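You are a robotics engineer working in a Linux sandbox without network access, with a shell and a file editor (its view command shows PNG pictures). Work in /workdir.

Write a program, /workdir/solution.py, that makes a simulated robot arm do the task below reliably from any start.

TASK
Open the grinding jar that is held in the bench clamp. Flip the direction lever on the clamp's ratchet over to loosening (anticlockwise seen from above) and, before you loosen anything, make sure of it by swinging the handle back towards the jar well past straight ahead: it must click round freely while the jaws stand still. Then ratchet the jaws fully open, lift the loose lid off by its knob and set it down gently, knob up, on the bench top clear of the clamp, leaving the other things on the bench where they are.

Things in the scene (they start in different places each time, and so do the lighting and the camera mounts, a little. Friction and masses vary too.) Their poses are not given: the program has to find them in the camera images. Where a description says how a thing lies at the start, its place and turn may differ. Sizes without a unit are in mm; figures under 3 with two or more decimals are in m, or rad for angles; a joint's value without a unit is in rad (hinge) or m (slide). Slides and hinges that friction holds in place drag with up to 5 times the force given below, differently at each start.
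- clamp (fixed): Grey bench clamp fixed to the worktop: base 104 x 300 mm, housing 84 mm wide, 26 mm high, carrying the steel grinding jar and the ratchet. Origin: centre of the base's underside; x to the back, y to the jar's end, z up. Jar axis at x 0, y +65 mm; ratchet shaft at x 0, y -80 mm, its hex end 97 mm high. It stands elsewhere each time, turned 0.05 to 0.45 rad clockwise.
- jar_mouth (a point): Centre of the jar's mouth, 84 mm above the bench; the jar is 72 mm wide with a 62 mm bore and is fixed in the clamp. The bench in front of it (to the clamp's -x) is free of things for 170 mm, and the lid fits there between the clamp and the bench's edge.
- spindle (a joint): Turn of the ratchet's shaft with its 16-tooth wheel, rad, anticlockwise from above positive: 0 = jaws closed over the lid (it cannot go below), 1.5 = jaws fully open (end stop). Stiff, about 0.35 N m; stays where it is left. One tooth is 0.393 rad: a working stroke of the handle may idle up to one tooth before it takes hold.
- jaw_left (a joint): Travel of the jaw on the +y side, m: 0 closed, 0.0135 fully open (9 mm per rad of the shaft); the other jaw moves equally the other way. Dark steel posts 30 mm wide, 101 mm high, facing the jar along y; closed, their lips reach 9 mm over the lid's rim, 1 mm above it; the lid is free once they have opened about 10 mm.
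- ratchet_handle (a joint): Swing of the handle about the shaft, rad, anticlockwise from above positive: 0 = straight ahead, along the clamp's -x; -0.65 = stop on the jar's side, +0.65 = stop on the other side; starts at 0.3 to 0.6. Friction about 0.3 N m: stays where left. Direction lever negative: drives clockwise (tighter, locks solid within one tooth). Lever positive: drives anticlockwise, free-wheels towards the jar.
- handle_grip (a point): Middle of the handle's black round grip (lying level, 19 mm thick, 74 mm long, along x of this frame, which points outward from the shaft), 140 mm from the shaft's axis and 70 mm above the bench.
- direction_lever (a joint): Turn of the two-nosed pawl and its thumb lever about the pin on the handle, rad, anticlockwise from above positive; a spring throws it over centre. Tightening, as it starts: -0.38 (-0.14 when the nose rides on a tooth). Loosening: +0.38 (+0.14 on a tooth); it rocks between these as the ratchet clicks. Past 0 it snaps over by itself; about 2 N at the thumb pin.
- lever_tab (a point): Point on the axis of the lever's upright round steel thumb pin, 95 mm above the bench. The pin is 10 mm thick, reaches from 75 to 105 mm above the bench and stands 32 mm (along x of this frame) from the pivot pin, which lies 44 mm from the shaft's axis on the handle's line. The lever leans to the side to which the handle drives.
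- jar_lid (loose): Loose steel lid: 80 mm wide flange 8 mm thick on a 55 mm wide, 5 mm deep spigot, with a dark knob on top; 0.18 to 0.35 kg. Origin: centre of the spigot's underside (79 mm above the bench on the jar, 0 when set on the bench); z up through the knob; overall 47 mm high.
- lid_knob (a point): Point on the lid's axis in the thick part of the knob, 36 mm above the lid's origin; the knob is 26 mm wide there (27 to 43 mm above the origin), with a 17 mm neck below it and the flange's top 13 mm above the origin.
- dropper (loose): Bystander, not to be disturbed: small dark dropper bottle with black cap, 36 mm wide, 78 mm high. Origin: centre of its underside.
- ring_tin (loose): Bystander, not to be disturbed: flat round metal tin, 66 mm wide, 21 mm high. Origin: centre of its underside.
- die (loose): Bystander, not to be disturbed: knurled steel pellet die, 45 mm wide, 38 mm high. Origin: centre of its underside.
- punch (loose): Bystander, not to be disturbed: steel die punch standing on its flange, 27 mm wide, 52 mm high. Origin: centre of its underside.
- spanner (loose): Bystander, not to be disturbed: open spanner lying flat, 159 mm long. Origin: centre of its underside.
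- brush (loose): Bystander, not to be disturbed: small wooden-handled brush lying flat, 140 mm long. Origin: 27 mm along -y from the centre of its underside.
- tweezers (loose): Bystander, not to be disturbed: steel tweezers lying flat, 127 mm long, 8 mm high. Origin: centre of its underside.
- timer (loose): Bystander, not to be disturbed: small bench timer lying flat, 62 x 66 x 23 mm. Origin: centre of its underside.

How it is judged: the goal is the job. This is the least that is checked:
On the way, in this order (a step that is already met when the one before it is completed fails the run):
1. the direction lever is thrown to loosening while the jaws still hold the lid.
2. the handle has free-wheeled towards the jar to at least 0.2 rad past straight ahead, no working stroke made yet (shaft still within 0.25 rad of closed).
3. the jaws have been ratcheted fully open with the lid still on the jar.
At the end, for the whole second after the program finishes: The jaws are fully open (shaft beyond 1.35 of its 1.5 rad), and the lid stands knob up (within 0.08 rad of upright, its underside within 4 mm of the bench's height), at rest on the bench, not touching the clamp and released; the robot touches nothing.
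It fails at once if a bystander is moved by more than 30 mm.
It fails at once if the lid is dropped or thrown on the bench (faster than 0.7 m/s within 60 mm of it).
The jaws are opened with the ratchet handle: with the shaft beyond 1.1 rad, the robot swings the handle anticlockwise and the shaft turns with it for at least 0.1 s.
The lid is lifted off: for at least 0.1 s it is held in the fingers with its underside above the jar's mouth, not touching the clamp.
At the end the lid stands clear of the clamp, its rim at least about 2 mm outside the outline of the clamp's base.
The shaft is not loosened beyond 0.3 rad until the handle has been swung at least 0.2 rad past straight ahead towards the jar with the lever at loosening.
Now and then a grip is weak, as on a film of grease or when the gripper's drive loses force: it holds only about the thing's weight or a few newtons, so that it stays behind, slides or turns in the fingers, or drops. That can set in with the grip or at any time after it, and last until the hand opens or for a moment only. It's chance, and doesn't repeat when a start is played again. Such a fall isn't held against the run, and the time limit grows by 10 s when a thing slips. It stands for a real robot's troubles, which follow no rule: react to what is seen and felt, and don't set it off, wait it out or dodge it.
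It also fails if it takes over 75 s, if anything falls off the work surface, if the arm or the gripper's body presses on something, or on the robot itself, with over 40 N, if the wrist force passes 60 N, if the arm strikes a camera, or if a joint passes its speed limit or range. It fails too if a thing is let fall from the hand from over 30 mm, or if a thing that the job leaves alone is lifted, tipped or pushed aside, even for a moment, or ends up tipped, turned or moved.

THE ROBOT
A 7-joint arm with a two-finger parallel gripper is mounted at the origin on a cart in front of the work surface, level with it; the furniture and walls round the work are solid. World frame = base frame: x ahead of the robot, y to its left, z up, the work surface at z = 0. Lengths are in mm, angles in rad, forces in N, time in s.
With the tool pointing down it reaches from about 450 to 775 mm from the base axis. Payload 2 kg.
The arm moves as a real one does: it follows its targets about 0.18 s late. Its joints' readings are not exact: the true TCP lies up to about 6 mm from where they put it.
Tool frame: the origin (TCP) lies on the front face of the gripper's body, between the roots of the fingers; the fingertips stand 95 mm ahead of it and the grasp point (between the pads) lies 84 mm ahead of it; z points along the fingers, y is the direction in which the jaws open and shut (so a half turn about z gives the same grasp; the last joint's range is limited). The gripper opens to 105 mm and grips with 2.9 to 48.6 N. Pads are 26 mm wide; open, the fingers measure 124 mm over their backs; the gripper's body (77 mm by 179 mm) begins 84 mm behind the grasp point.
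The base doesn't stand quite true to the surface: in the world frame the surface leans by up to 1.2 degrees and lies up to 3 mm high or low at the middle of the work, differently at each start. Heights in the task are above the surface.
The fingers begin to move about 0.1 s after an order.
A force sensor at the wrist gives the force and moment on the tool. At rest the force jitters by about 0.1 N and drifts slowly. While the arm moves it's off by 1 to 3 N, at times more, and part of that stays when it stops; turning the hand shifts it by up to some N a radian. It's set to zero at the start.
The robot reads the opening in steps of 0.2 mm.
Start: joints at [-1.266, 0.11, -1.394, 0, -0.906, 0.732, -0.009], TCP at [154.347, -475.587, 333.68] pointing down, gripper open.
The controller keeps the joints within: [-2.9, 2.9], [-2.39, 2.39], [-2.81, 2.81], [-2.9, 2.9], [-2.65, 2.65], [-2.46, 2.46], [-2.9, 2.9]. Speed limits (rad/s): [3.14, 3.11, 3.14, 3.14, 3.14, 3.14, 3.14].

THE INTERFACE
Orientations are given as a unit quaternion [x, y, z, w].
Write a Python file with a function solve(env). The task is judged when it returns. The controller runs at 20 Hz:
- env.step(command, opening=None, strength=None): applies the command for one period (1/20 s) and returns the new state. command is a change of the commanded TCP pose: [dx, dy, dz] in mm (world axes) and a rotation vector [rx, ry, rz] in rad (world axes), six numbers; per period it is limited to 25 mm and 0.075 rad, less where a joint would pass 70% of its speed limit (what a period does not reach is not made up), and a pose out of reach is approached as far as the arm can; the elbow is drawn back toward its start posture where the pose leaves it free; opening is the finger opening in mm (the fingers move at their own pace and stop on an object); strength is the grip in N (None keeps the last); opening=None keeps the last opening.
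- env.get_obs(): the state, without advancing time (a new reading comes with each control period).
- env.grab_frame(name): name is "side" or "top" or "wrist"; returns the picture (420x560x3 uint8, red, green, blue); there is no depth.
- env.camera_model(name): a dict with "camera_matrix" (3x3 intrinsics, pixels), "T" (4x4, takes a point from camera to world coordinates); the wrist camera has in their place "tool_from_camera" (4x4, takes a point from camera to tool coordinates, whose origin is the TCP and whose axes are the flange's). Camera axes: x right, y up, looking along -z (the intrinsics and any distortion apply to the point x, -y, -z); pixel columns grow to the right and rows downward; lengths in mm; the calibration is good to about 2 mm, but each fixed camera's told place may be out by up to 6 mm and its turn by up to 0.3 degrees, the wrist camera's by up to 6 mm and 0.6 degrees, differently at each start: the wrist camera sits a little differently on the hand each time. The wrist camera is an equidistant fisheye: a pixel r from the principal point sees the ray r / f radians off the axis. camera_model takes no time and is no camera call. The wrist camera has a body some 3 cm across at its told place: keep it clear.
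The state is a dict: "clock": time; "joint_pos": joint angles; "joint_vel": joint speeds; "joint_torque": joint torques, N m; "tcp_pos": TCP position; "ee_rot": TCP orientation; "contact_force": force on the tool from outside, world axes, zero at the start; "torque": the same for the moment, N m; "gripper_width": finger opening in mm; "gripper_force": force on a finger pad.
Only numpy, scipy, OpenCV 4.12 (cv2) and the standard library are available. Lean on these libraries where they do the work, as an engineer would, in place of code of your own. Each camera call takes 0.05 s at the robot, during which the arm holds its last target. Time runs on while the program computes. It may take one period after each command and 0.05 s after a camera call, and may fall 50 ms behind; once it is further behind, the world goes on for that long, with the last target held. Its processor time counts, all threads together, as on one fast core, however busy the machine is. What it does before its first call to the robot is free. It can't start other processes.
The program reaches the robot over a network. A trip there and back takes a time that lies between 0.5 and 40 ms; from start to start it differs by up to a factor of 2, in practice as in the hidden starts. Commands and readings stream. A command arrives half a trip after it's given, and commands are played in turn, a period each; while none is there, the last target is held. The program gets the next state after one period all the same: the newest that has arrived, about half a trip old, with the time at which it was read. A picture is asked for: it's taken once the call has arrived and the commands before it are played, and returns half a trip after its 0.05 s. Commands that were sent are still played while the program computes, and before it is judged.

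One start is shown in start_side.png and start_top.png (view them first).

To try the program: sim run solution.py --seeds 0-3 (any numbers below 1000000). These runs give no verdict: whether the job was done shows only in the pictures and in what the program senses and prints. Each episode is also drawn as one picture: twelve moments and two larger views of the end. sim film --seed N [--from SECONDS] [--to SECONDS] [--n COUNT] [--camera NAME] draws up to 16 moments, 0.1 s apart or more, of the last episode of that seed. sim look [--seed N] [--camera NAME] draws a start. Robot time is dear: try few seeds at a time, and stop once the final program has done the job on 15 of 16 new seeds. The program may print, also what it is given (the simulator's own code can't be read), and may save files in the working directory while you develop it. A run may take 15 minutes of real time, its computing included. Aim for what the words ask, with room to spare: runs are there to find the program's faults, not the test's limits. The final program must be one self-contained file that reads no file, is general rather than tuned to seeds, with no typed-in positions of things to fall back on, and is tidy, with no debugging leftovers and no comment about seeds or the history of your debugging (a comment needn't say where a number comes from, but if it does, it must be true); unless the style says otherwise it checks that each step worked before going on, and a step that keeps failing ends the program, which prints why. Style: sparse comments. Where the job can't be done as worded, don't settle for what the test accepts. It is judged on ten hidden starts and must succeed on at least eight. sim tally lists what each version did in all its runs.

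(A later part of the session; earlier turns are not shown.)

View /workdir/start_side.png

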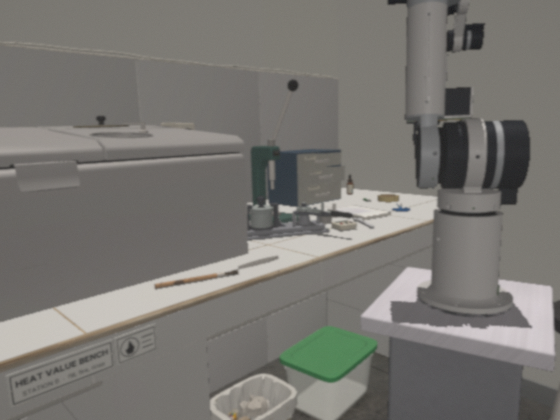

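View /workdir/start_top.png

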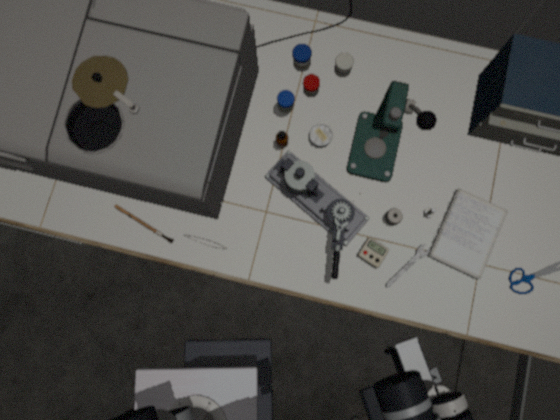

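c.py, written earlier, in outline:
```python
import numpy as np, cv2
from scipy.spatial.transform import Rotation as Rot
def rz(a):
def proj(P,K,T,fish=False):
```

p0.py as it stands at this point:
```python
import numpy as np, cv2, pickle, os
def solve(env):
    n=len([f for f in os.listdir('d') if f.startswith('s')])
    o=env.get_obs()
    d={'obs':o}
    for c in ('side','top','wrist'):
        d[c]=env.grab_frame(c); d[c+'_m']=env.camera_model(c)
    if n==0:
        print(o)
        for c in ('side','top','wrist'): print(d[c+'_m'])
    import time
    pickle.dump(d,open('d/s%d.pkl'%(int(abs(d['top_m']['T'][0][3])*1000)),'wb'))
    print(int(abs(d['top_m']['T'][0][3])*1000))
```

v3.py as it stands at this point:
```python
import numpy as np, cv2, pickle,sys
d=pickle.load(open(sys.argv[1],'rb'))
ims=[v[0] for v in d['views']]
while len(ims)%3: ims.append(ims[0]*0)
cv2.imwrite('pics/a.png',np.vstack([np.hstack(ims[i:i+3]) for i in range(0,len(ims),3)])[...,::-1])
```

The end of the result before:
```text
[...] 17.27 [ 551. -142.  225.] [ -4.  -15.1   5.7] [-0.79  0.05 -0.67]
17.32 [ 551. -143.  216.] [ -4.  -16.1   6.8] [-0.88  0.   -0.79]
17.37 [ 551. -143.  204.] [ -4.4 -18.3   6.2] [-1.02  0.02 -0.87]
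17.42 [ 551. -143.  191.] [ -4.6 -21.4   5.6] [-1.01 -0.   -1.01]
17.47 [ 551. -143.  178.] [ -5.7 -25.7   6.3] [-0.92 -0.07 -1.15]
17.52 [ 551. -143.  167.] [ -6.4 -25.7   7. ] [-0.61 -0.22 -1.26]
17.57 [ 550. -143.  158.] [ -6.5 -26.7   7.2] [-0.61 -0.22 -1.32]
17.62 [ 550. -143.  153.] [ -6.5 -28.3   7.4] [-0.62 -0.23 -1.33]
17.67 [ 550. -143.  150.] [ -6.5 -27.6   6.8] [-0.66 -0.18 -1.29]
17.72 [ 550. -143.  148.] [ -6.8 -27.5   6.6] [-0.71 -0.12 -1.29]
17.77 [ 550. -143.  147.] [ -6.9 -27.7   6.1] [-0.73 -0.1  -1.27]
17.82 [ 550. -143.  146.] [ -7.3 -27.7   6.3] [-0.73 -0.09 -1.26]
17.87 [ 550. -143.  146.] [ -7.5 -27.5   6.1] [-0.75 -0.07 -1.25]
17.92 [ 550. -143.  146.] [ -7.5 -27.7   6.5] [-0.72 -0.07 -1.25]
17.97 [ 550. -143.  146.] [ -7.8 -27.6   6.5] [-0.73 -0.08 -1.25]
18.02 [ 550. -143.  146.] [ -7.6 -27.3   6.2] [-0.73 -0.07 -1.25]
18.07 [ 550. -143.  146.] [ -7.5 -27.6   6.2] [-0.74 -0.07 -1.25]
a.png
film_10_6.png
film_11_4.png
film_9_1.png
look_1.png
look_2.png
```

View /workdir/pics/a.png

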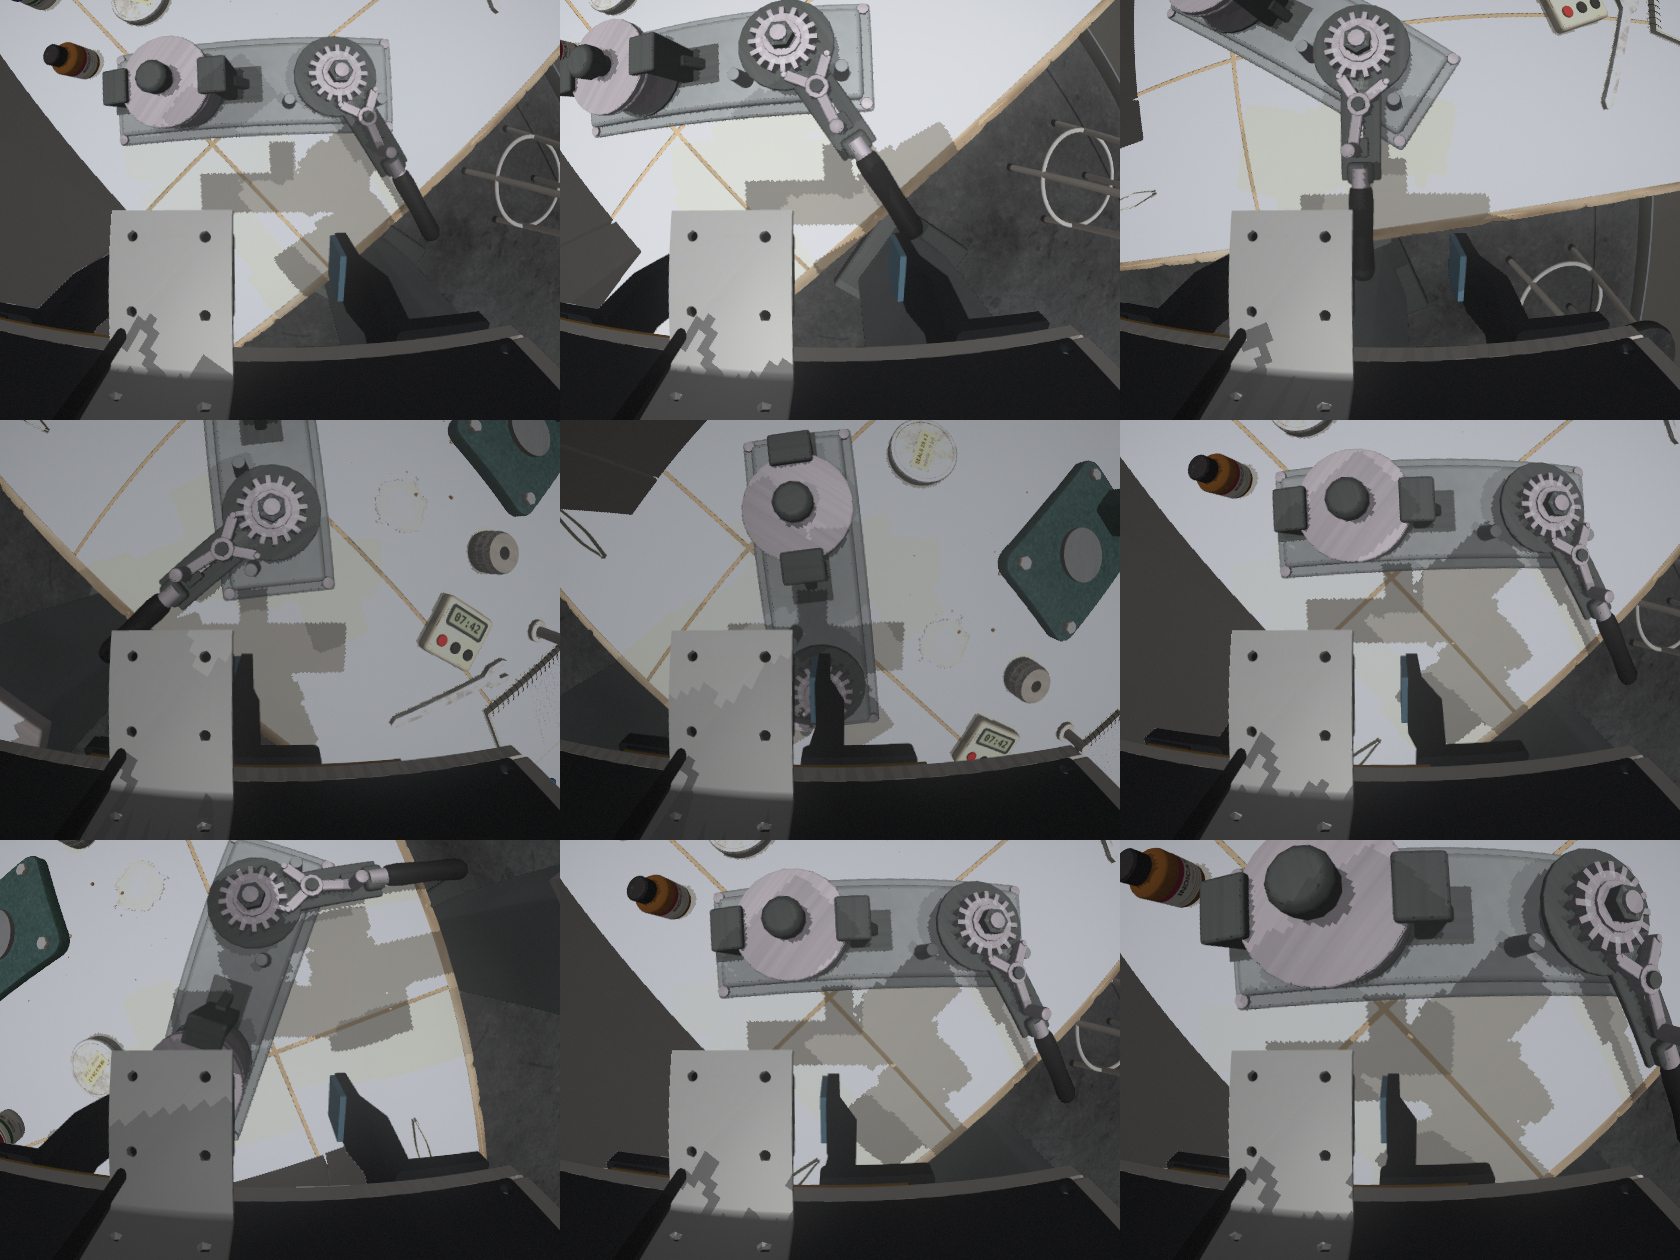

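```bash
cd /workdir; cat > g.py <<'E'
import numpy as np, cv2, pickle, sys
from scipy.spatial.transform import Rotation as Rot
from scipy.optimize import least_squares
from c import rz,proj
G=dict(basez=8,bx=45,by=143,bz=12,br=5.5,discr=41,discz=62,tz=77,tr=27,tw=1.9,sr=6,sz=97,lidr=40,knr=13,knz=120,jin=31,jout=53,jw=15,jz=100,pr=8.3,pz=79,ppr=5,ppz=85,tabr=5,tabz=105,gr=9.5,gz=70,g0=103,aw=3.5,az=78,pv=44,tl=32)
def circ(c,r,pol,n,a0=0,a1=2*np.pi):
    a=np.linspace(a0,a1,n,endpoint=False)+(a1-a0)/n/2; N=np.c_[np.cos(a),np.sin(a),0*a]
    return np.c_[c+r*N,N*pol]
def line(a,b,nr,n):
    return np.c_[np.linspace(a,b,n),np.tile(nr,(n,1))]
def mv(E,a,t): return np.c_[E[:,:3]@rz(a).T+t,E[:,3:]@rz(a).T]
def model(s,eye):
    g=s; M={}
    bz=lambda out: 0 if out else g['basez']
    M['base']=np.vstack([line([k*52,-135,bz(k*eye[0]>52)],[k*52,135,bz(k*eye[0]>52)],[k,0,0],24) for k in(1,-1)]+[line([-38,k*150,bz(k*eye[1]>150)],[38,k*150,bz(k*eye[1]>150)],[0,k,0],8) for k in(1,-1)])
    M['bolt']=np.vstack([circ([i*g['bx'],j*g['by'],g['bz']],g['br'],-1,8) for i in(1,-1) for j in(1,-1)])
    S=np.array([0,-80,0.])
    h=np.pi+s['h']
    M['disc']=mv(circ([0,0,g['discz']],g['discr'],1,24,.7,2*np.pi-.7),h,S)
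    M['shaft']=circ(S+[0,0,g['sz']],g['sr'],-1,16)
    t=np.array([[g['tr']-2.5,g['tw'],g['tz'],0,-1,0],[g['tr']-2.5,-g['tw'],g['tz'],0,1,0],[g['tr'],0,g['tz'],-1,0,0]])
    M['teeth']=np.vstack([mv(t,s['w']+k*np.pi/8,S) for k in range(16)])
    L=np.array([s['lx'],65+s['ly'],0])
    M['lid']=np.vstack([circ(L+[0,0,92],g['lidr'],-1,12,a-1.05,a+1.05) for a in(0,np.pi)])
    M['knob']=circ(L+[0,0,g['knz']],g['knr'],1,20)
    j=np.vstack([line([-11,g['jin'],g['jz']],[11,g['jin'],g['jz']],[0,-1,0],8),line([-11,g['jout'],g['jz']],[11,g['jout'],g['jz']],[0,1,0],6)]+[line([k*g['jw'],35,g['jz']],[k*g['jw'],50,g['jz']],[k,0,0],5) for k in(1,-1)])
    M['jaw']=np.vstack([mv(j,a,[0,65,0]) for a in(0,np.pi)])
    e=(eye-S)@rz(h)-[0,0,70]; n=np.array([0,e[2],-e[1]]);n/=np.linalg.norm(n)
    M['grip']=mv(np.vstack([line([110,0,g['gz']]+k*g['gr']*n,[165,0,g['gz']]+k*g['gr']*n,k*n,12) for k in(1,-1)]),h,S)
    M['pivot']=mv(np.vstack([circ([g['pv'],0,g['ppz']],g['ppr'],1,12),circ([g['pv'],0,g['pz']],g['pr'],-1,12)]),h,S)
    M['tab']=mv(mv(np.vstack([circ([g['tl'],0,g['tabz']],g['tabr'],-1,14)]+[line([11,k*g['aw'],g['az']],[23,k*g['aw'],g['az']],[0,-k,0],6) for k in(1,-1)]),s['l'],[g['pv'],0,0]),h,S)
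    return M
def pose(r,t):
    T=np.eye(4);T[:3,:3]=r;T[:3,3]=t;return T
def cam(s,v):
    C=pose(Rot.from_rotvec([s['rx'],s['ry'],0]).as_matrix()@rz(s['a']),[s['x'],s['y'],s['z']])
    D=pose(Rot.from_rotvec([s['c3'],s['c4'],s['c5']]).as_matrix(),[s['c0'],s['c1'],s['c2']])
    return np.linalg.inv(C)@v['T']@v['TC']@D
def edges(s,v,parts=None):
    T=cam(s,v);M=model(s,v.get('eye',T[:3,3]));E=np.vstack([M[k] for k in parts or M])
    p=proj(E[:,:3],v['K'],T,1);n=proj(E[:,:3]+E[:,3:]*.5,v['K'],T,1)-p
    return p,n/np.linalg.norm(n,axis=1)[:,None]
def samp(im,p): return cv2.remap(im,p.astype('f4'),None,cv2.INTER_LINEAR)
def mkview(im,o,m):
    g=cv2.GaussianBlur(np.sqrt(im.mean(2).astype('f4')),(0,0),.7)
    gr=np.dstack([cv2.Sobel(g,-1,1,0),cv2.Sobel(g,-1,0,1)])/8
    gr[205:,:245]=0;gr[228:,:410]=0;gr[300:]=0
    return dict(im=im,g=gr,T=pose(Rot.from_quat(o['ee_rot']).as_matrix(),o['tcp_pos']),TC=m['tool_from_camera'],K=m['camera_matrix'])
def score(s,v,parts,w=1):
    p,n=edges(s,v,parts); t=np.arange(-w,w+.1)
    r=(samp(v['g'],p[:,None]+t[:,None]*n[:,None])*n[:,None]).sum(2).max(1)
    return np.clip(r,0,.4).mean()/.4
def match(s,v,w):
    v['eye']=cam(s,v)[:3,3]
    p,n=edges(s,v); t=np.arange(-w,w+.01,.25)
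    p=p+v.pop('sh',0)
    r=(cv2.remap(v['g'],(p[:,None]+t[:,None]*n[:,None]).astype('f4'),None,cv2.INTER_CUBIC)*n[:,None]).sum(2)
    i=r.argmax(1);ok=(r.max(1)>.12)&(i>0)&(i<len(t)-1)
    return p+t[i,None]*n,n*ok[:,None]
PR=dict(x=50,y=50,z=6,a=.3,rx=.015,ry=.015,c0=4,c1=4,c2=4,c3=.007,c4=.007,c5=.007,h=1,l=1,w=1,lx=2,ly=2)
def fit(s,V,s0,w,pr,parts=None):
    ms=[match(s,v,w) for v in V];ks=list(pr);sg=np.array([pr[k] for k in ks]);x0=np.array([s0[k] for k in ks])
    def f(x):
        q={**s,**dict(zip(ks,x))}
        return np.concatenate([((edges(q,v)[0]-p)*n).sum(1) for v,(p,n) in zip(V,ms)]+[(x-x0)/sg*.5])
    r=least_squares(f,[s[k] for k in ks],x_scale=sg,loss='cauchy',f_scale=max(.5,w/3) if w<3 else 5,max_nfev=8)
    s.update(zip(ks,r.x));return r
def draw(s,V):
    out=[]
    for v in V:
        im=cv2.resize(v['im'][:270,60:460],None,fx=2.4,fy=2.4,interpolation=cv2.INTER_CUBIC)
        for p in edges(s,v)[0]: cv2.circle(im,tuple(np.round((p-[60,0]+.5)*2.4-.5).astype(int)),1,(255,0,0),-1)
        out.append(im)
    cv2.imwrite('pics/a.png',np.vstack([np.hstack(out[:2]),np.hstack(out[2:4])])[...,::-1])
if __name__=='__main__':
  np.set_printoptions(suppress=True,linewidth=200)
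  for fn,ix in(('546_295',range(9)),('552_259',[0,1,2,3,4,6]),('492_223',range(9))):
    d=pickle.load(open(f'd/v_{fn}.pkl','rb'));V=[mkview(*d['views'][i],d['m']) for i in ix]
    s={**G,**{k:0. for k in PR}};s['x'],s['y'],s['a']=d['c'];s['h']=.45;s['l']=-.3;s0=dict(s)
    sh=np.stack(np.meshgrid(np.arange(-30,31),np.arange(-30,31)),-1).reshape(-1,2)
    for v in V:
        p,n=edges(s,v,['base','disc','shaft','lid','knob','jaw'])
        r=np.clip((samp(cv2.GaussianBlur(v['g'],(0,0),1.5),p[:,None]+sh)*n[:,None]).sum(2),0,.2).mean(0);v['sh']=sh[r.argmax()];print(v['sh'],end='')
    fit(s,V[:8],s0,4,PR)
    for v in V: v.pop('sh',0)
    for w in(3,2,2):
        for k,rg,pt in(('h',np.arange(.2,.7,.01),['grip','pivot']),('l',np.arange(-.5,.5,.02),['tab']),('w',np.arange(-.2,.2,.02),['teeth'])):
            s[k]=rg[np.argmax([sum(score({**s,k:x},v,pt) for v in V[:4]) for x in rg])]
        fit(s,V,s0,w,PR)
    for w in(2.5,2,1.5): r=fit(s,V,s0,w,{**PR,**{k:3 for k in G}})
    print('\n',{k:round(float(s[k]),3) for k in PR});print({k:round(float(s[k]),1) for k in G},np.median(abs(r.fun[r.fun!=0])))
    pickle.dump(s,open(f'd/fit_{fn}.pkl','wb'))
    draw(s,[V[i] for i in(0,2,3,4)])
E
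time OMP_NUM_THREADS=1 python3 g.py
```

View /workdir/pics/a.png

```text
[-5  2][-6  1][-2 -6][ 4 -6][-2 -6][-5  0][0 5][-5  0][-6 -1]
 {'x': 545.882, 'y': -289.651, 'z': 0.293, 'a': -0.255, 'rx': 0.007, 'ry': 0.022, 'c0': -2.553, 'c1': -1.081, 'c2': -5.01, 'c3': 0.009, 'c4': -0.007, 'c5': -0.006, 'h': 0.505, 'l': -0.143, 'w': 0.0, 'lx': -0.07, 'ly': -1.119}
{'basez': 7.1, 'bx': 44.6, 'by': 142.1, 'bz': 14.8, 'br': 4.6, 'discr': 39.3, 'discz': 59.8, 'tz': 80.1, 'tr': 24.9, 'tw': 1.8, 'sr': 5.6, 'sz': 96.5, 'lidr': 38.9, 'knr': 12.8, 'knz': 120.4, 'jin': 31.7, 'jout': 53.3, 'jw': 15.5, 'jz': 97.4, 'pr': 7.8, 'pz': 80.4, 'ppr': 5.0, 'ppz': 83.3, 'tabr': 4.3, 'tabz': 103.9, 'gr': 8.8, 'gz': 70.1, 'g0': 103.0, 'aw': 3.7, 'az': 79.2, 'pv': 43.8, 'tl': 31.9} 0.2529841426904158
[-3 -4][18 -2][-2 -8][ 3 -7][ 3 -7][-8  3]
 {'x': 556.789, 'y': -260.209, 'z': -5.298, 'a': -0.977, 'rx': 0.003, 'ry': 0.018, 'c0': 1.191, 'c1': -5.304, 'c2': -1.176, 'c3': 0.012, 'c4': 0.002, 'c5': -0.015, 'h': 0.562, 'l': -0.16, 'w': -0.125, 'lx': 0.223, 'ly': -0.185}
{'basez': 10.4, 'bx': 44.8, 'by': 142.5, 'bz': 15.1, 'br': 4.3, 'discr': 38.4, 'discz': 62.3, 'tz': 68.8, 'tr': 27.3, 'tw': 1.4, 'sr': 7.3, 'sz': 90.2, 'lidr': 39.2, 'knr': 13.1, 'knz': 119.6, 'jin': 30.5, 'jout': 55.3, 'jw': 15.6, 'jz': 96.6, 'pr': 7.8, 'pz': 82.9, 'ppr': 4.9, 'ppz': 84.1, 'tabr': 5.8, 'tabz': 105.6, 'gr': 8.8, 'gz': 72.9, 'g0': 103.0, 'aw': 3.4, 'az': 82.6, 'pv': 43.9, 'tl': 35.5} 0.2930265604922253
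[ 0 -3][ 1 -4][3 1][ 1 10][ 0 11][ 1 -5][-7 -6][ 1 -5][ 1 -4]
 {'x': 496.073, 'y': -228.774, 'z': -0.657, 'a': -0.078, 'rx': 0.002, 'ry': 0.026, 'c0': 3.404, 'c1': 0.505, 'c2': -0.94, 'c3': 0.006, 'c4': -0.007, 'c5': -0.005, 'h': 0.463, 'l': -0.142, 'w': -0.0, 'lx': -0.118, 'ly': -0.835}
{'basez': 6.0, 'bx': 44.7, 'by': 141.8, 'bz': 15.1, 'br': 4.6, 'discr': 39.1, 'discz': 60.2, 'tz': 79.6, 'tr': 24.9, 'tw': 1.7, 'sr': 5.5, 'sz': 96.2, 'lidr': 39.1, 'knr': 13.1, 'knz': 119.2, 'jin': 30.2, 'jout': 55.1, 'jw': 15.9, 'jz': 94.3, 'pr': 7.9, 'pz': 80.2, 'ppr': 5.2, 'ppz': 83.0, 'tabr': 4.3, 'tabz': 104.2, 'gr': 8.8, 'gz': 70.1, 'g0': 103.0, 'aw': 3.6, 'az': 79.0, 'pv': 43.9, 'tl': 31.9} 0.3232465366342622

real	0m45.999s
user	0m45.528s
sys	0m0.333s
```

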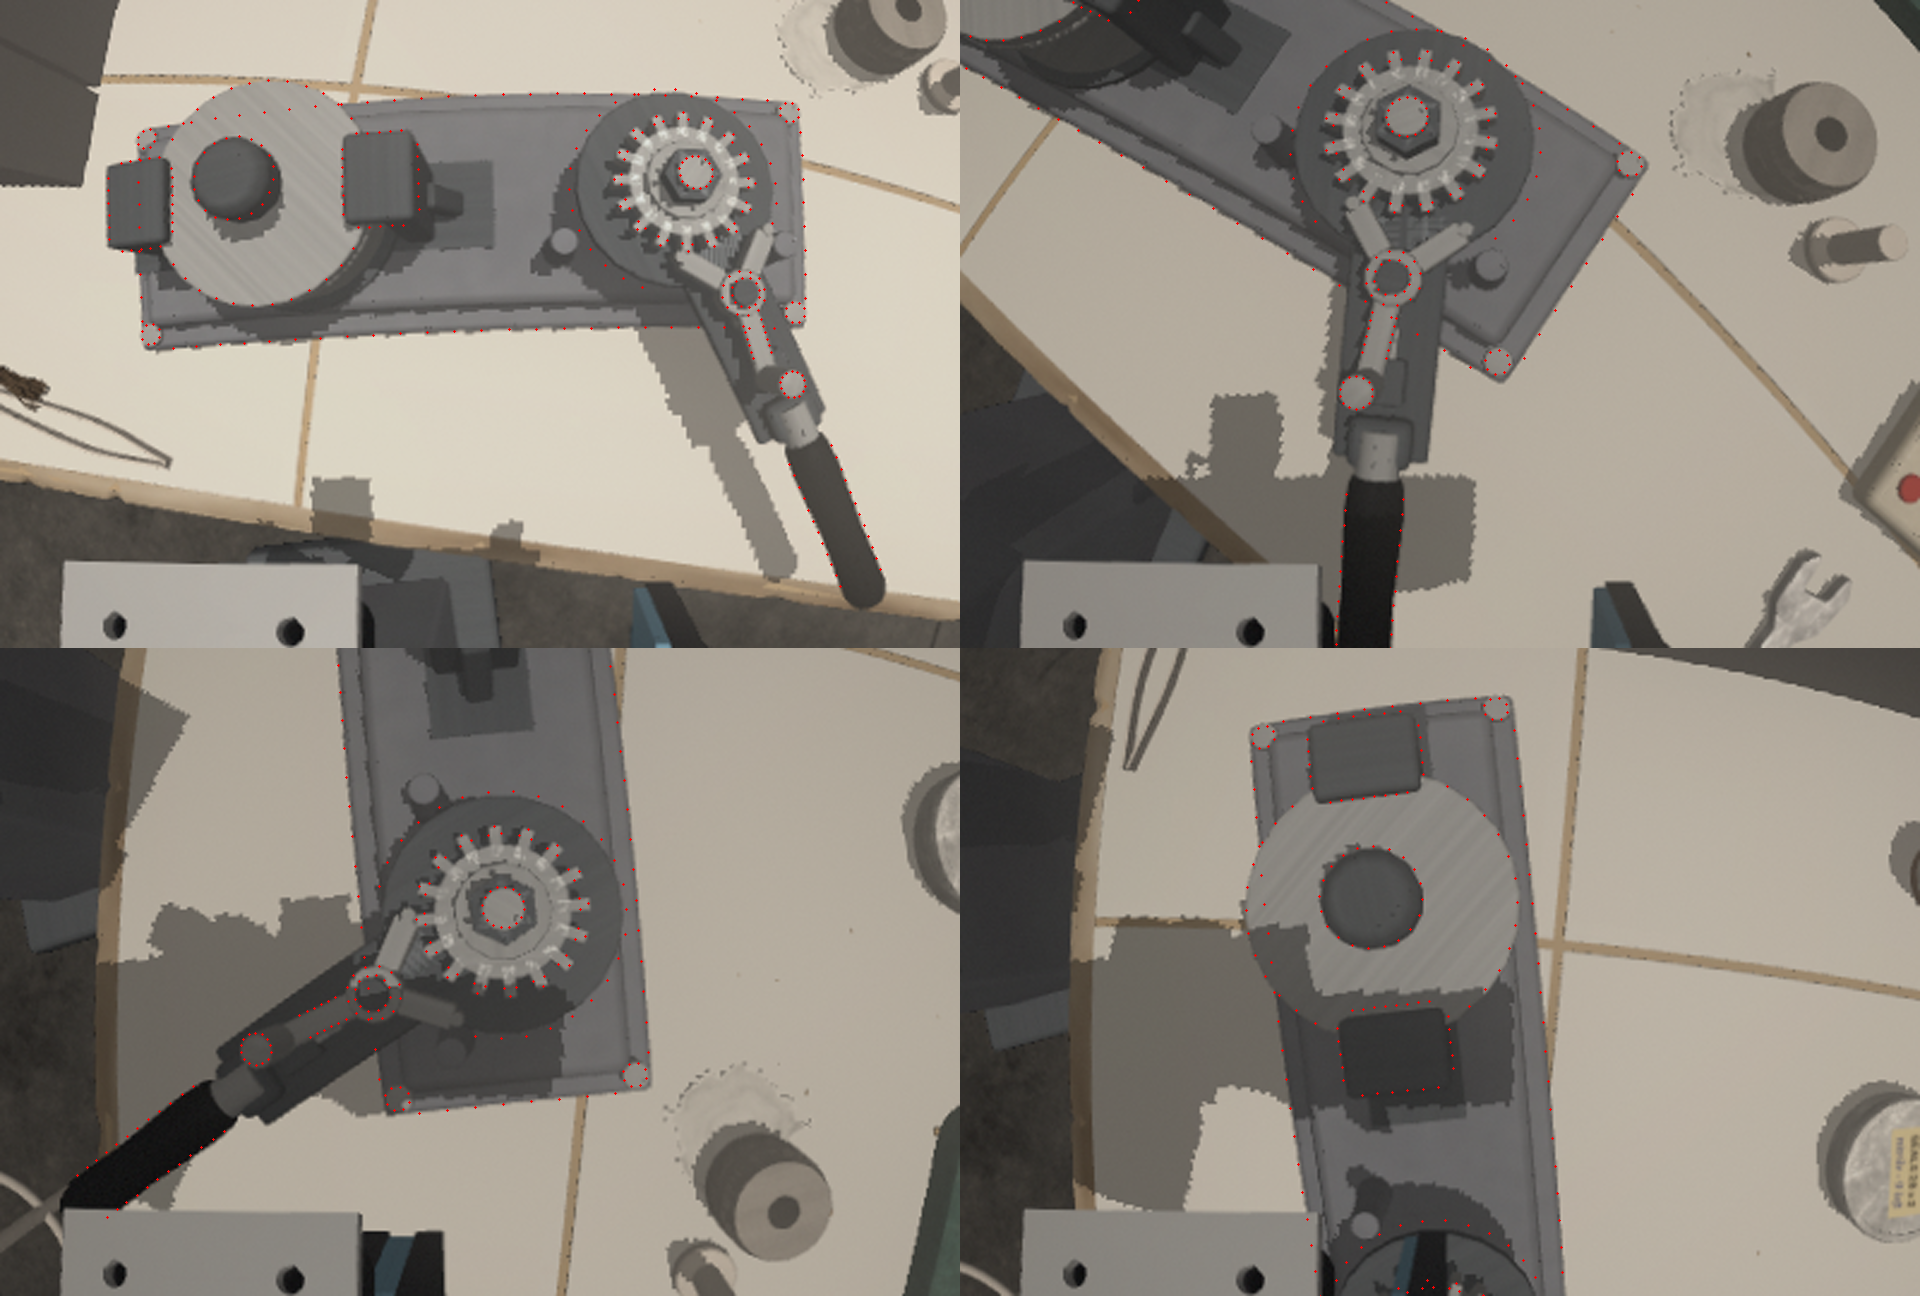

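```bash
cd /workdir; sim run p0.py --seeds 8-27 | grep -E '^ +[0-9]+$' > ids; i=8; for n in $(cat ids); do mv d/s$n.pkl d/start$i.pkl; i=$((i+1)); done
cat > v5.py <<'E'
from c import *
import pickle
ims=[];cs=[]
for i in range(28):
    d=pickle.load(open(f'd/start{i}.pkl','rb'));m=d['top_m']
    (b,x,y,a),s=coarse(d['top'],m)
    W=lambda q:np.array(q)@rz(a).T+[x,y,0]
    wall=lambda p:round(float((p[:2]-[550,-59])@[-.26,-.965]))
    w=d['wrist'].astype(float); mk=((w[...,2]>1.25*w[...,0]+6)&(w[...,1]>1.15*w[...,0]+3));mk[:200]=0;mk[:,:290]=0;mk[:,380:]=0;mk[340:]=0
    r,c=np.nonzero(mk);cs.append([c.mean(),r.mean(),c.min(),c.max(),r.min(),r.max(),len(r)])
    print(i,np.round([b,s[0][0],a],2),x,y,'wall',wall(W([0,65,0])),wall(W([-105,65,0])),wall(W([-105,35,0])),np.round(cs[-1],1))
    X,Y=np.meshgrid(np.arange(80,-220,-1.25),np.arange(220,-120,-1.25),indexing='ij')
    im=cv2.remap(d['top'],proj(W(np.stack([X,Y,0*X],-1)),m['camera_matrix'],m['T']).astype('f4'),None,cv2.INTER_CUBIC)
    cv2.circle(im,(124,148),32,(255,0,0));ims.append(im)
print(np.mean(cs,0)); m=d['wrist_m']
print(proj(np.array([[0,-54,84.],[-13,-52.6,95],[13,-52.6,95],[13,-52.6,73],[-13,-55.6,73]]),m['camera_matrix'],m['tool_from_camera'],1))
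cv2.imwrite('pics/a.png',np.vstack([np.hstack(ims[i:i+7]) for i in range(0,28,7)])[...,::-1])
E
python3 v5.py
```

View /workdir/pics/a.png

```text
0 [ 0.42  0.24 -0.58] 492.0 -328.0 wall 213 180 209 [341.5 280.1 332.  351.  247.  315.  984. ]
1 [ 0.39  0.22 -0.1 ] 492.0 -223.0 wall 109 126 156 [330.5 278.7 323.  339.  245.  313.  824. ]
2 [ 0.44  0.24 -0.88] 510.0 -343.0 wall 231 171 195 [339.3 281.  330.  349.  248.  315.  886. ]
3 [ 0.42  0.26 -0.82] 516.0 -346.0 wall 231 175 201 [339.3 275.  330.  349.  241.  310.  966. ]
4 [ 0.38  0.26 -1.  ] 552.0 -259.0 wall 144 74 96 [337.1 267.5 328.  346.  235.  301.  873. ]
5 [ 0.34  0.23 -0.4 ] 609.0 -307.0 wall 160 145 175 [340.9 264.3 332.  351.  232.  298.  913. ]
6 [ 0.39  0.2  -0.28] 546.0 -295.0 wall 164 162 192 [ 343.2  277.5  333.   353.   243.   313.  1027. ]
7 [ 0.38  0.26 -0.58] 528.0 -358.0 wall 233 200 228 [335.7 275.2 327.  345.  242.  309.  887. ]
8 [ 0.43  0.24 -0.7 ] 546.0 -277.0 wall 153 108 135 [335.2 278.6 326.  344.  244.  312.  763. ]
9 [ 0.38  0.2  -0.58] 546.0 -349.0 wall 219 186 215 [343.6 274.6 334.  353.  241.  309.  957. ]
10 [ 0.39  0.23 -0.58] 534.0 -328.0 wall 202 169 198 [329.6 276.8 322.  338.  244.  310.  815. ]
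11 [ 0.3   0.23 -0.4 ] 582.0 -292.0 wall 152 138 168 [340.6 280.4 332.  350.  247.  314.  913. ]
12 [ 0.38  0.2  -0.4 ] 555.0 -250.0 wall 119 104 134 [338.7 273.5 329.  349.  239.  308.  998. ]
13 [ 0.41  0.25 -0.52] 534.0 -271.0 wall 146 119 148 [345.2 275.4 336.  355.  242.  311.  998. ]
14 [ 0.45  0.23 -0.52] 495.0 -220.0 wall 107 80 109 [340.7 278.7 331.  350.  245.  313.  929. ]
15 [ 0.48  0.24 -1.  ] 504.0 -313.0 wall 209 138 161 [328.9 276.1 321.  337.  242.  311.  898. ]
16 [ 0.41  0.23 -0.28] 525.0 -304.0 wall 178 176 206 [337.1 282.2 328.  347.  248.  317.  915. ]
17 [ 0.35  0.22 -0.4 ] 600.0 -304.0 wall 159 145 174 [338.3 271.2 329.  348.  237.  306.  933. ]
18 [ 0.42  0.23 -1.  ] 522.0 -334.0 wall 225 154 176 [340.8 283.2 331.  350.  249.  318.  952. ]
19 [ 0.36  0.24 -0.7 ] 615.0 -283.0 wall 140 96 123 [332.2 276.1 324.  341.  243.  310.  871. ]
20 [ 0.41  0.23 -0.16] 513.0 -253.0 wall 132 143 173 [339.5 275.2 330.  349.  242.  310.  954. ]
21 [ 0.31  0.25 -0.4 ] 600.0 -325.0 wall 179 165 195 [339.9 271.6 331.  349.  238.  306.  947. ]
22 [ 0.34  0.26 -0.46] 579.0 -331.0 wall 191 171 200 [339.  275.2 330.  348.  242.  309.  889. ]
23 [ 0.45  0.23 -0.88] 483.0 -319.0 wall 215 155 179 [340.9 281.1 332.  350.  247.  316.  955. ]
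24 [ 0.36  0.25 -0.52] 534.0 -337.0 wall 210 183 212 [329.3 263.3 321.  338.  230.  298.  861. ]
25 [ 0.43  0.23 -0.76] 486.0 -286.0 wall 179 129 155 [330.4 277.4 322.  339.  244.  312.  878. ]
26 [ 0.41  0.21 -0.52] 519.0 -289.0 wall 167 141 170 [335.6 283.7 326.  345.  250.  318.  924. ]
27 [ 0.47  0.19 -0.28] 477.0 -295.0 wall 182 180 210 [344.8 270.7 335.  355.  238.  305.  941. ]
[337.77937624 275.86636683 328.75       347.07142857 242.32142857
 310.25       916.10714286]
[[336.14234866 267.35344855]
 [331.72461846 237.85139889]
 [329.28346384 280.20224606]
 [335.23887996 298.49605065]
 [344.47653584 252.21820036]]
```

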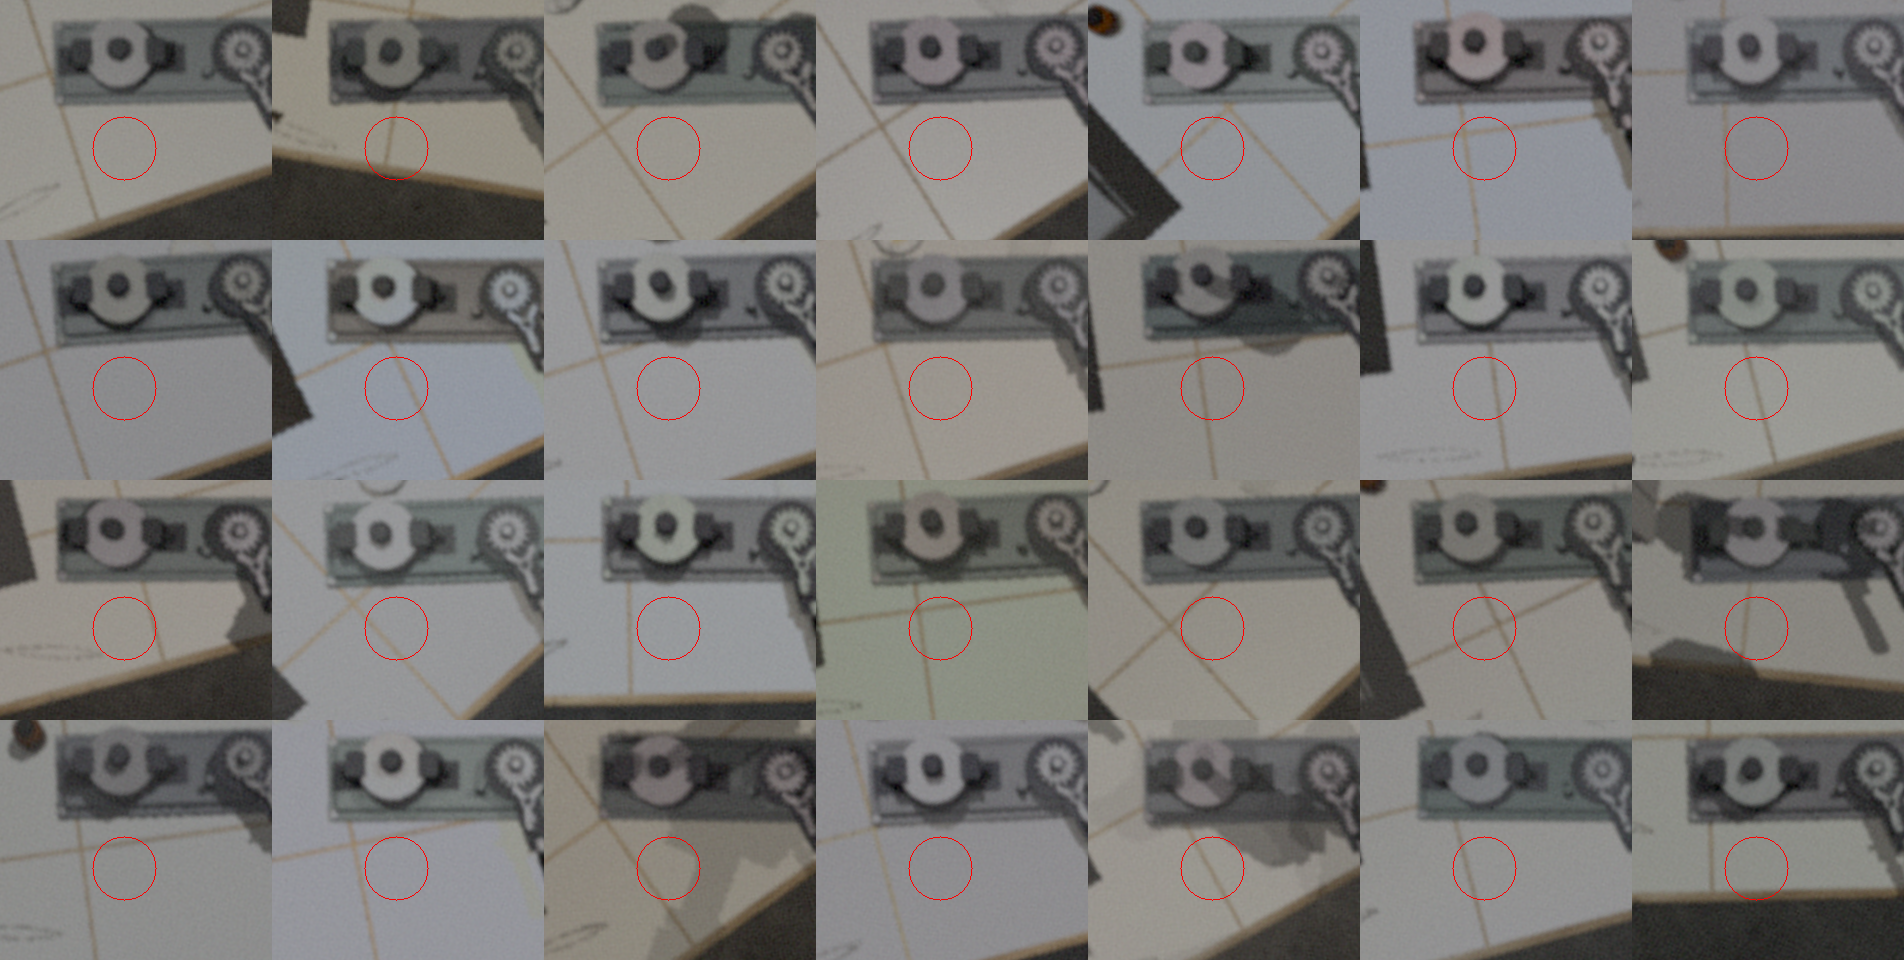

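```bash
cd /workdir; cat > g2.py <<'E'
import g
from g import *
G.update(basez=7,bx=44.7,by=142,bz=15,br=4.6,discr=39.2,discz=60,tz=80,tr=25,tw=1.8,sr=5.6,sz=96.5,lidr=39,pr=7.9,pz=80,ppz=83,tabr=4.3,tabz=104,gr=8.8,az=79,jz=98)
def cam(s,v):
    C=pose(Rot.from_rotvec([s['rx'],s['ry'],0]).as_matrix()@rz(s['a']),[s['x'],s['y'],s['z']])
    D=pose(Rot.from_rotvec([s['c3'],s['c4'],s['c5']]).as_matrix(),[s['c0'],s['c1'],s['c2']])
    T=v['T'].copy();T[:3,:3]=Rot.from_rotvec([s['tx'],s['ty'],0]).as_matrix()@T[:3,:3]
    K=v.setdefault('K0',v['K']).copy();K[0,0]+=s['f'];K[0,2]+=s['u'];K[1,2]+=s['v'];v['K']=K
    return np.linalg.inv(C)@T@v['TC']@D
g.cam=cam
for fn,ix in(('546_295',range(9)),('552_259',[0,1,2,3,4,6]),('492_223',range(9))):
  d=pickle.load(open(f'd/v_{fn}.pkl','rb'));V=[mkview(*d['views'][i],d['m']) for i in ix]
  s=pickle.load(open(f'd/fit_{fn}.pkl','rb'));s.update(G,f=0,u=0,v=0,tx=0,ty=0,w=0,l=-.14)
  if fn=='552_259': s.update(c0=4,c1=4,c2=0,c3=.009,c4=0,c5=0,z=0)
  s0={**s,**{k:0 for k in 'z rx ry c0 c1 c2 c3 c4 c5'.split()}}
  sh=np.stack(np.meshgrid(np.arange(-20,21),np.arange(-20,21)),-1).reshape(-1,2)
  for it in range(2):
    for v in V:
        p,n=edges(s,v,['base','disc','shaft','lid','knob','jaw','teeth','bolt'])
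        r=np.clip((samp(cv2.GaussianBlur(v['g'],(0,0),1.),p[:,None]+sh)*n[:,None]).sum(2),-.2,.2).mean(0);v['sh']=sh[r.argmax()]
    fit(s,V,s0,3,PR)
  for ex in({},dict(tx=.01,ty=.01),dict(tx=.01,ty=.01,f=5,u=5,v=5)):
    for w in(2,1.5): r=fit(s,V,s0,w,{**PR,**ex})
    print(fn,{k:round(float(s[k]),3) for k in {**PR,**ex}},round(np.median(abs(r.fun[r.fun!=0])),3),round(r.cost))
  r=fit(s,V,s0,2,{**PR,**ex,**{k:3 for k in G}});print({k:round(float(s[k]),1) for k in [*G,'f','u','v']})
  w=V[0]['im'].astype(float); mk=((w[...,2]>1.25*w[...,0]+6)&(w[...,1]>1.15*w[...,0]+3));mk[:200]=0;mk[:,:290]=0;mk[:,380:]=0;mk[340:]=0
  r,c=np.nonzero(mk);D=pose(Rot.from_rotvec([s['c3'],s['c4'],s['c5']]).as_matrix(),[s['c0'],s['c1'],0])
  print('pad',c.mean(),r.mean(),r.min(),r.max(),proj(np.array([[0,-54,84.],[-13,-52.6,95],[13,-52.6,73]]),V[0]['K'],V[0]['TC']@D,1).round(1).tolist(),'\n')
E
OMP_NUM_THREADS=1 python3 g2.py
```

```text
546_295 {'x': 545.818, 'y': -289.631, 'z': -0.2, 'a': -0.256, 'rx': 0.009, 'ry': 0.023, 'c0': -2.32, 'c1': -0.893, 'c2': -5.548, 'c3': 0.009, 'c4': -0.006, 'c5': -0.006, 'h': 0.505, 'l': -0.147, 'w': 0.001, 'lx': -0.166, 'ly': -1.086} 0.292 135
546_295 {'x': 546.85, 'y': -291.354, 'z': 0.621, 'a': -0.255, 'rx': 0.005, 'ry': 0.022, 'c0': -1.124, 'c1': 0.55, 'c2': -4.979, 'c3': 0.003, 'c4': -0.002, 'c5': -0.005, 'h': 0.505, 'l': -0.147, 'w': 0.001, 'lx': -0.156, 'ly': -1.062, 'tx': -0.008, 'ty': -0.005} 0.268 123
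546_295 {'x': 546.827, 'y': -291.322, 'z': 0.649, 'a': -0.255, 'rx': 0.005, 'ry': 0.022, 'c0': -1.058, 'c1': 0.193, 'c2': -4.161, 'c3': 0.0, 'c4': -0.006, 'c5': -0.005, 'h': 0.504, 'l': -0.144, 'w': 0.001, 'lx': -0.163, 'ly': -1.081, 'tx': -0.008, 'ty': -0.005, 'f': 1.147, 'u': 1.493, 'v': 1.375} 0.255 120
{'basez': 7.0, 'bx': 44.7, 'by': 142.3, 'bz': 13.7, 'br': 4.6, 'discr': 38.5, 'discz': 60.8, 'tz': 80.8, 'tr': 24.9, 'tw': 1.8, 'sr': 5.6, 'sz': 97.4, 'lidr': 39.0, 'knr': 12.9, 'knz': 121.0, 'jin': 31.4, 'jout': 53.1, 'jw': 15.3, 'jz': 99.5, 'pr': 7.8, 'pz': 81.2, 'ppr': 5.0, 'ppz': 83.5, 'tabr': 4.3, 'tabz': 104.7, 'gr': 8.7, 'gz': 70.2, 'g0': 103.0, 'aw': 3.6, 'az': 79.6, 'pv': 43.8, 'tl': 31.8, 'f': 3.0, 'u': -0.7, 'v': 1.1}
pad 343.373253493014 277.8832335329341 243 313 [[338.6, 269.8], [333.9, 240.1], [337.9, 301.2]] 

552_259 {'x': 557.054, 'y': -260.059, 'z': -419.885, 'a': -0.972, 'rx': 0.003, 'ry': 0.021, 'c0': 0.497, 'c1': 98.708, 'c2': -404.246, 'c3': 0.012, 'c4': -0.001, 'c5': -0.011, 'h': 0.562, 'l': -0.144, 'w': 0.0, 'lx': -0.077, 'ly': -0.684} 0.257 77
552_259 {'x': 562.727, 'y': -263.803, 'z': -320.33, 'a': -0.974, 'rx': -0.002, 'ry': 0.012, 'c0': 0.438, 'c1': 75.124, 'c2': -308.781, 'c3': 0.008, 'c4': -0.0, 'c5': -0.014, 'h': 0.561, 'l': -0.143, 'w': 0.0, 'lx': -0.087, 'ly': -0.852, 'tx': -0.007, 'ty': -0.01} 0.253 71
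552_259 {'x': 561.863, 'y': -264.644, 'z': -334.26, 'a': -0.974, 'rx': -0.003, 'ry': 0.014, 'c0': 0.867, 'c1': 77.182, 'c2': -318.577, 'c3': -0.0, 'c4': -0.002, 'c5': -0.013, 'h': 0.562, 'l': -0.143, 'w': 0.001, 'lx': -0.069, 'ly': -0.761, 'tx': -0.008, 'ty': -0.008, 'f': 4.213, 'u': 1.064, 'v': 4.409} 0.246 67
{'basez': 7.6, 'bx': 44.9, 'by': 142.7, 'bz': 12.6, 'br': 4.4, 'discr': 37.9, 'discz': 62.0, 'tz': 81.0, 'tr': 25.0, 'tw': 1.8, 'sr': 5.6, 'sz': 97.9, 'lidr': 39.1, 'knr': 13.1, 'knz': 120.5, 'jin': 31.3, 'jout': 53.5, 'jw': 15.4, 'jz': 99.6, 'pr': 7.9, 'pz': 81.3, 'ppr': 5.1, 'ppz': 82.9, 'tabr': 4.3, 'tabz': 104.4, 'gr': 8.9, 'gz': 70.6, 'g0': 103.0, 'aw': 3.5, 'az': 80.5, 'pv': 44.1, 'tl': 32.2, 'f': 7.0, 'u': 0.8, 'v': 5.8}
pad 341.2547770700637 278.2579617834395 240 301 [[333.0, 407.7], [329.8, 379.9], [331.2, 435.3]] 

492_223 {'x': 496.189, 'y': -228.4, 'z': -0.779, 'a': -0.078, 'rx': 0.003, 'ry': 0.026, 'c0': 3.895, 'c1': 0.6, 'c2': -1.117, 'c3': 0.007, 'c4': -0.005, 'c5': -0.004, 'h': 0.465, 'l': -0.142, 'w': 0.001, 'lx': -0.248, 'ly': -1.096} 0.309 137
492_223 {'x': 497.263, 'y': -230.251, 'z': -0.653, 'a': -0.079, 'rx': -0.001, 'ry': 0.025, 'c0': 5.255, 'c1': 2.131, 'c2': -1.126, 'c3': 0.001, 'c4': 0.0, 'c5': -0.003, 'h': 0.465, 'l': -0.143, 'w': 0.001, 'lx': -0.231, 'ly': -0.983, 'tx': -0.009, 'ty': -0.006} 0.267 124
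492_223 {'x': 497.204, 'y': -230.179, 'z': -1.001, 'a': -0.078, 'rx': -0.001, 'ry': 0.026, 'c0': 5.274, 'c1': 2.035, 'c2': -1.068, 'c3': -0.0, 'c4': -0.002, 'c5': -0.003, 'h': 0.464, 'l': -0.142, 'w': 0.001, 'lx': -0.221, 'ly': -0.986, 'tx': -0.009, 'ty': -0.006, 'f': 0.49, 'u': 0.984, 'v': 0.691} 0.263 123
{'basez': 5.9, 'bx': 44.6, 'by': 141.9, 'bz': 14.5, 'br': 4.6, 'discr': 38.6, 'discz': 60.2, 'tz': 80.3, 'tr': 24.8, 'tw': 1.7, 'sr': 5.5, 'sz': 97.0, 'lidr': 39.1, 'knr': 13.0, 'knz': 120.8, 'jin': 31.2, 'jout': 53.4, 'jw': 15.4, 'jz': 99.0, 'pr': 7.8, 'pz': 80.8, 'ppr': 5.2, 'ppz': 83.2, 'tabr': 4.3, 'tabz': 104.6, 'gr': 8.8, 'gz': 69.6, 'g0': 103.0, 'aw': 3.6, 'az': 79.3, 'pv': 43.9, 'tl': 31.7, 'f': 3.2, 'u': -0.8, 'v': 0.6}
pad 333.74418604651163 290.01453488372096 261 313 [[327.5, 273.3], [323.2, 243.4], [326.3, 304.9]]
```

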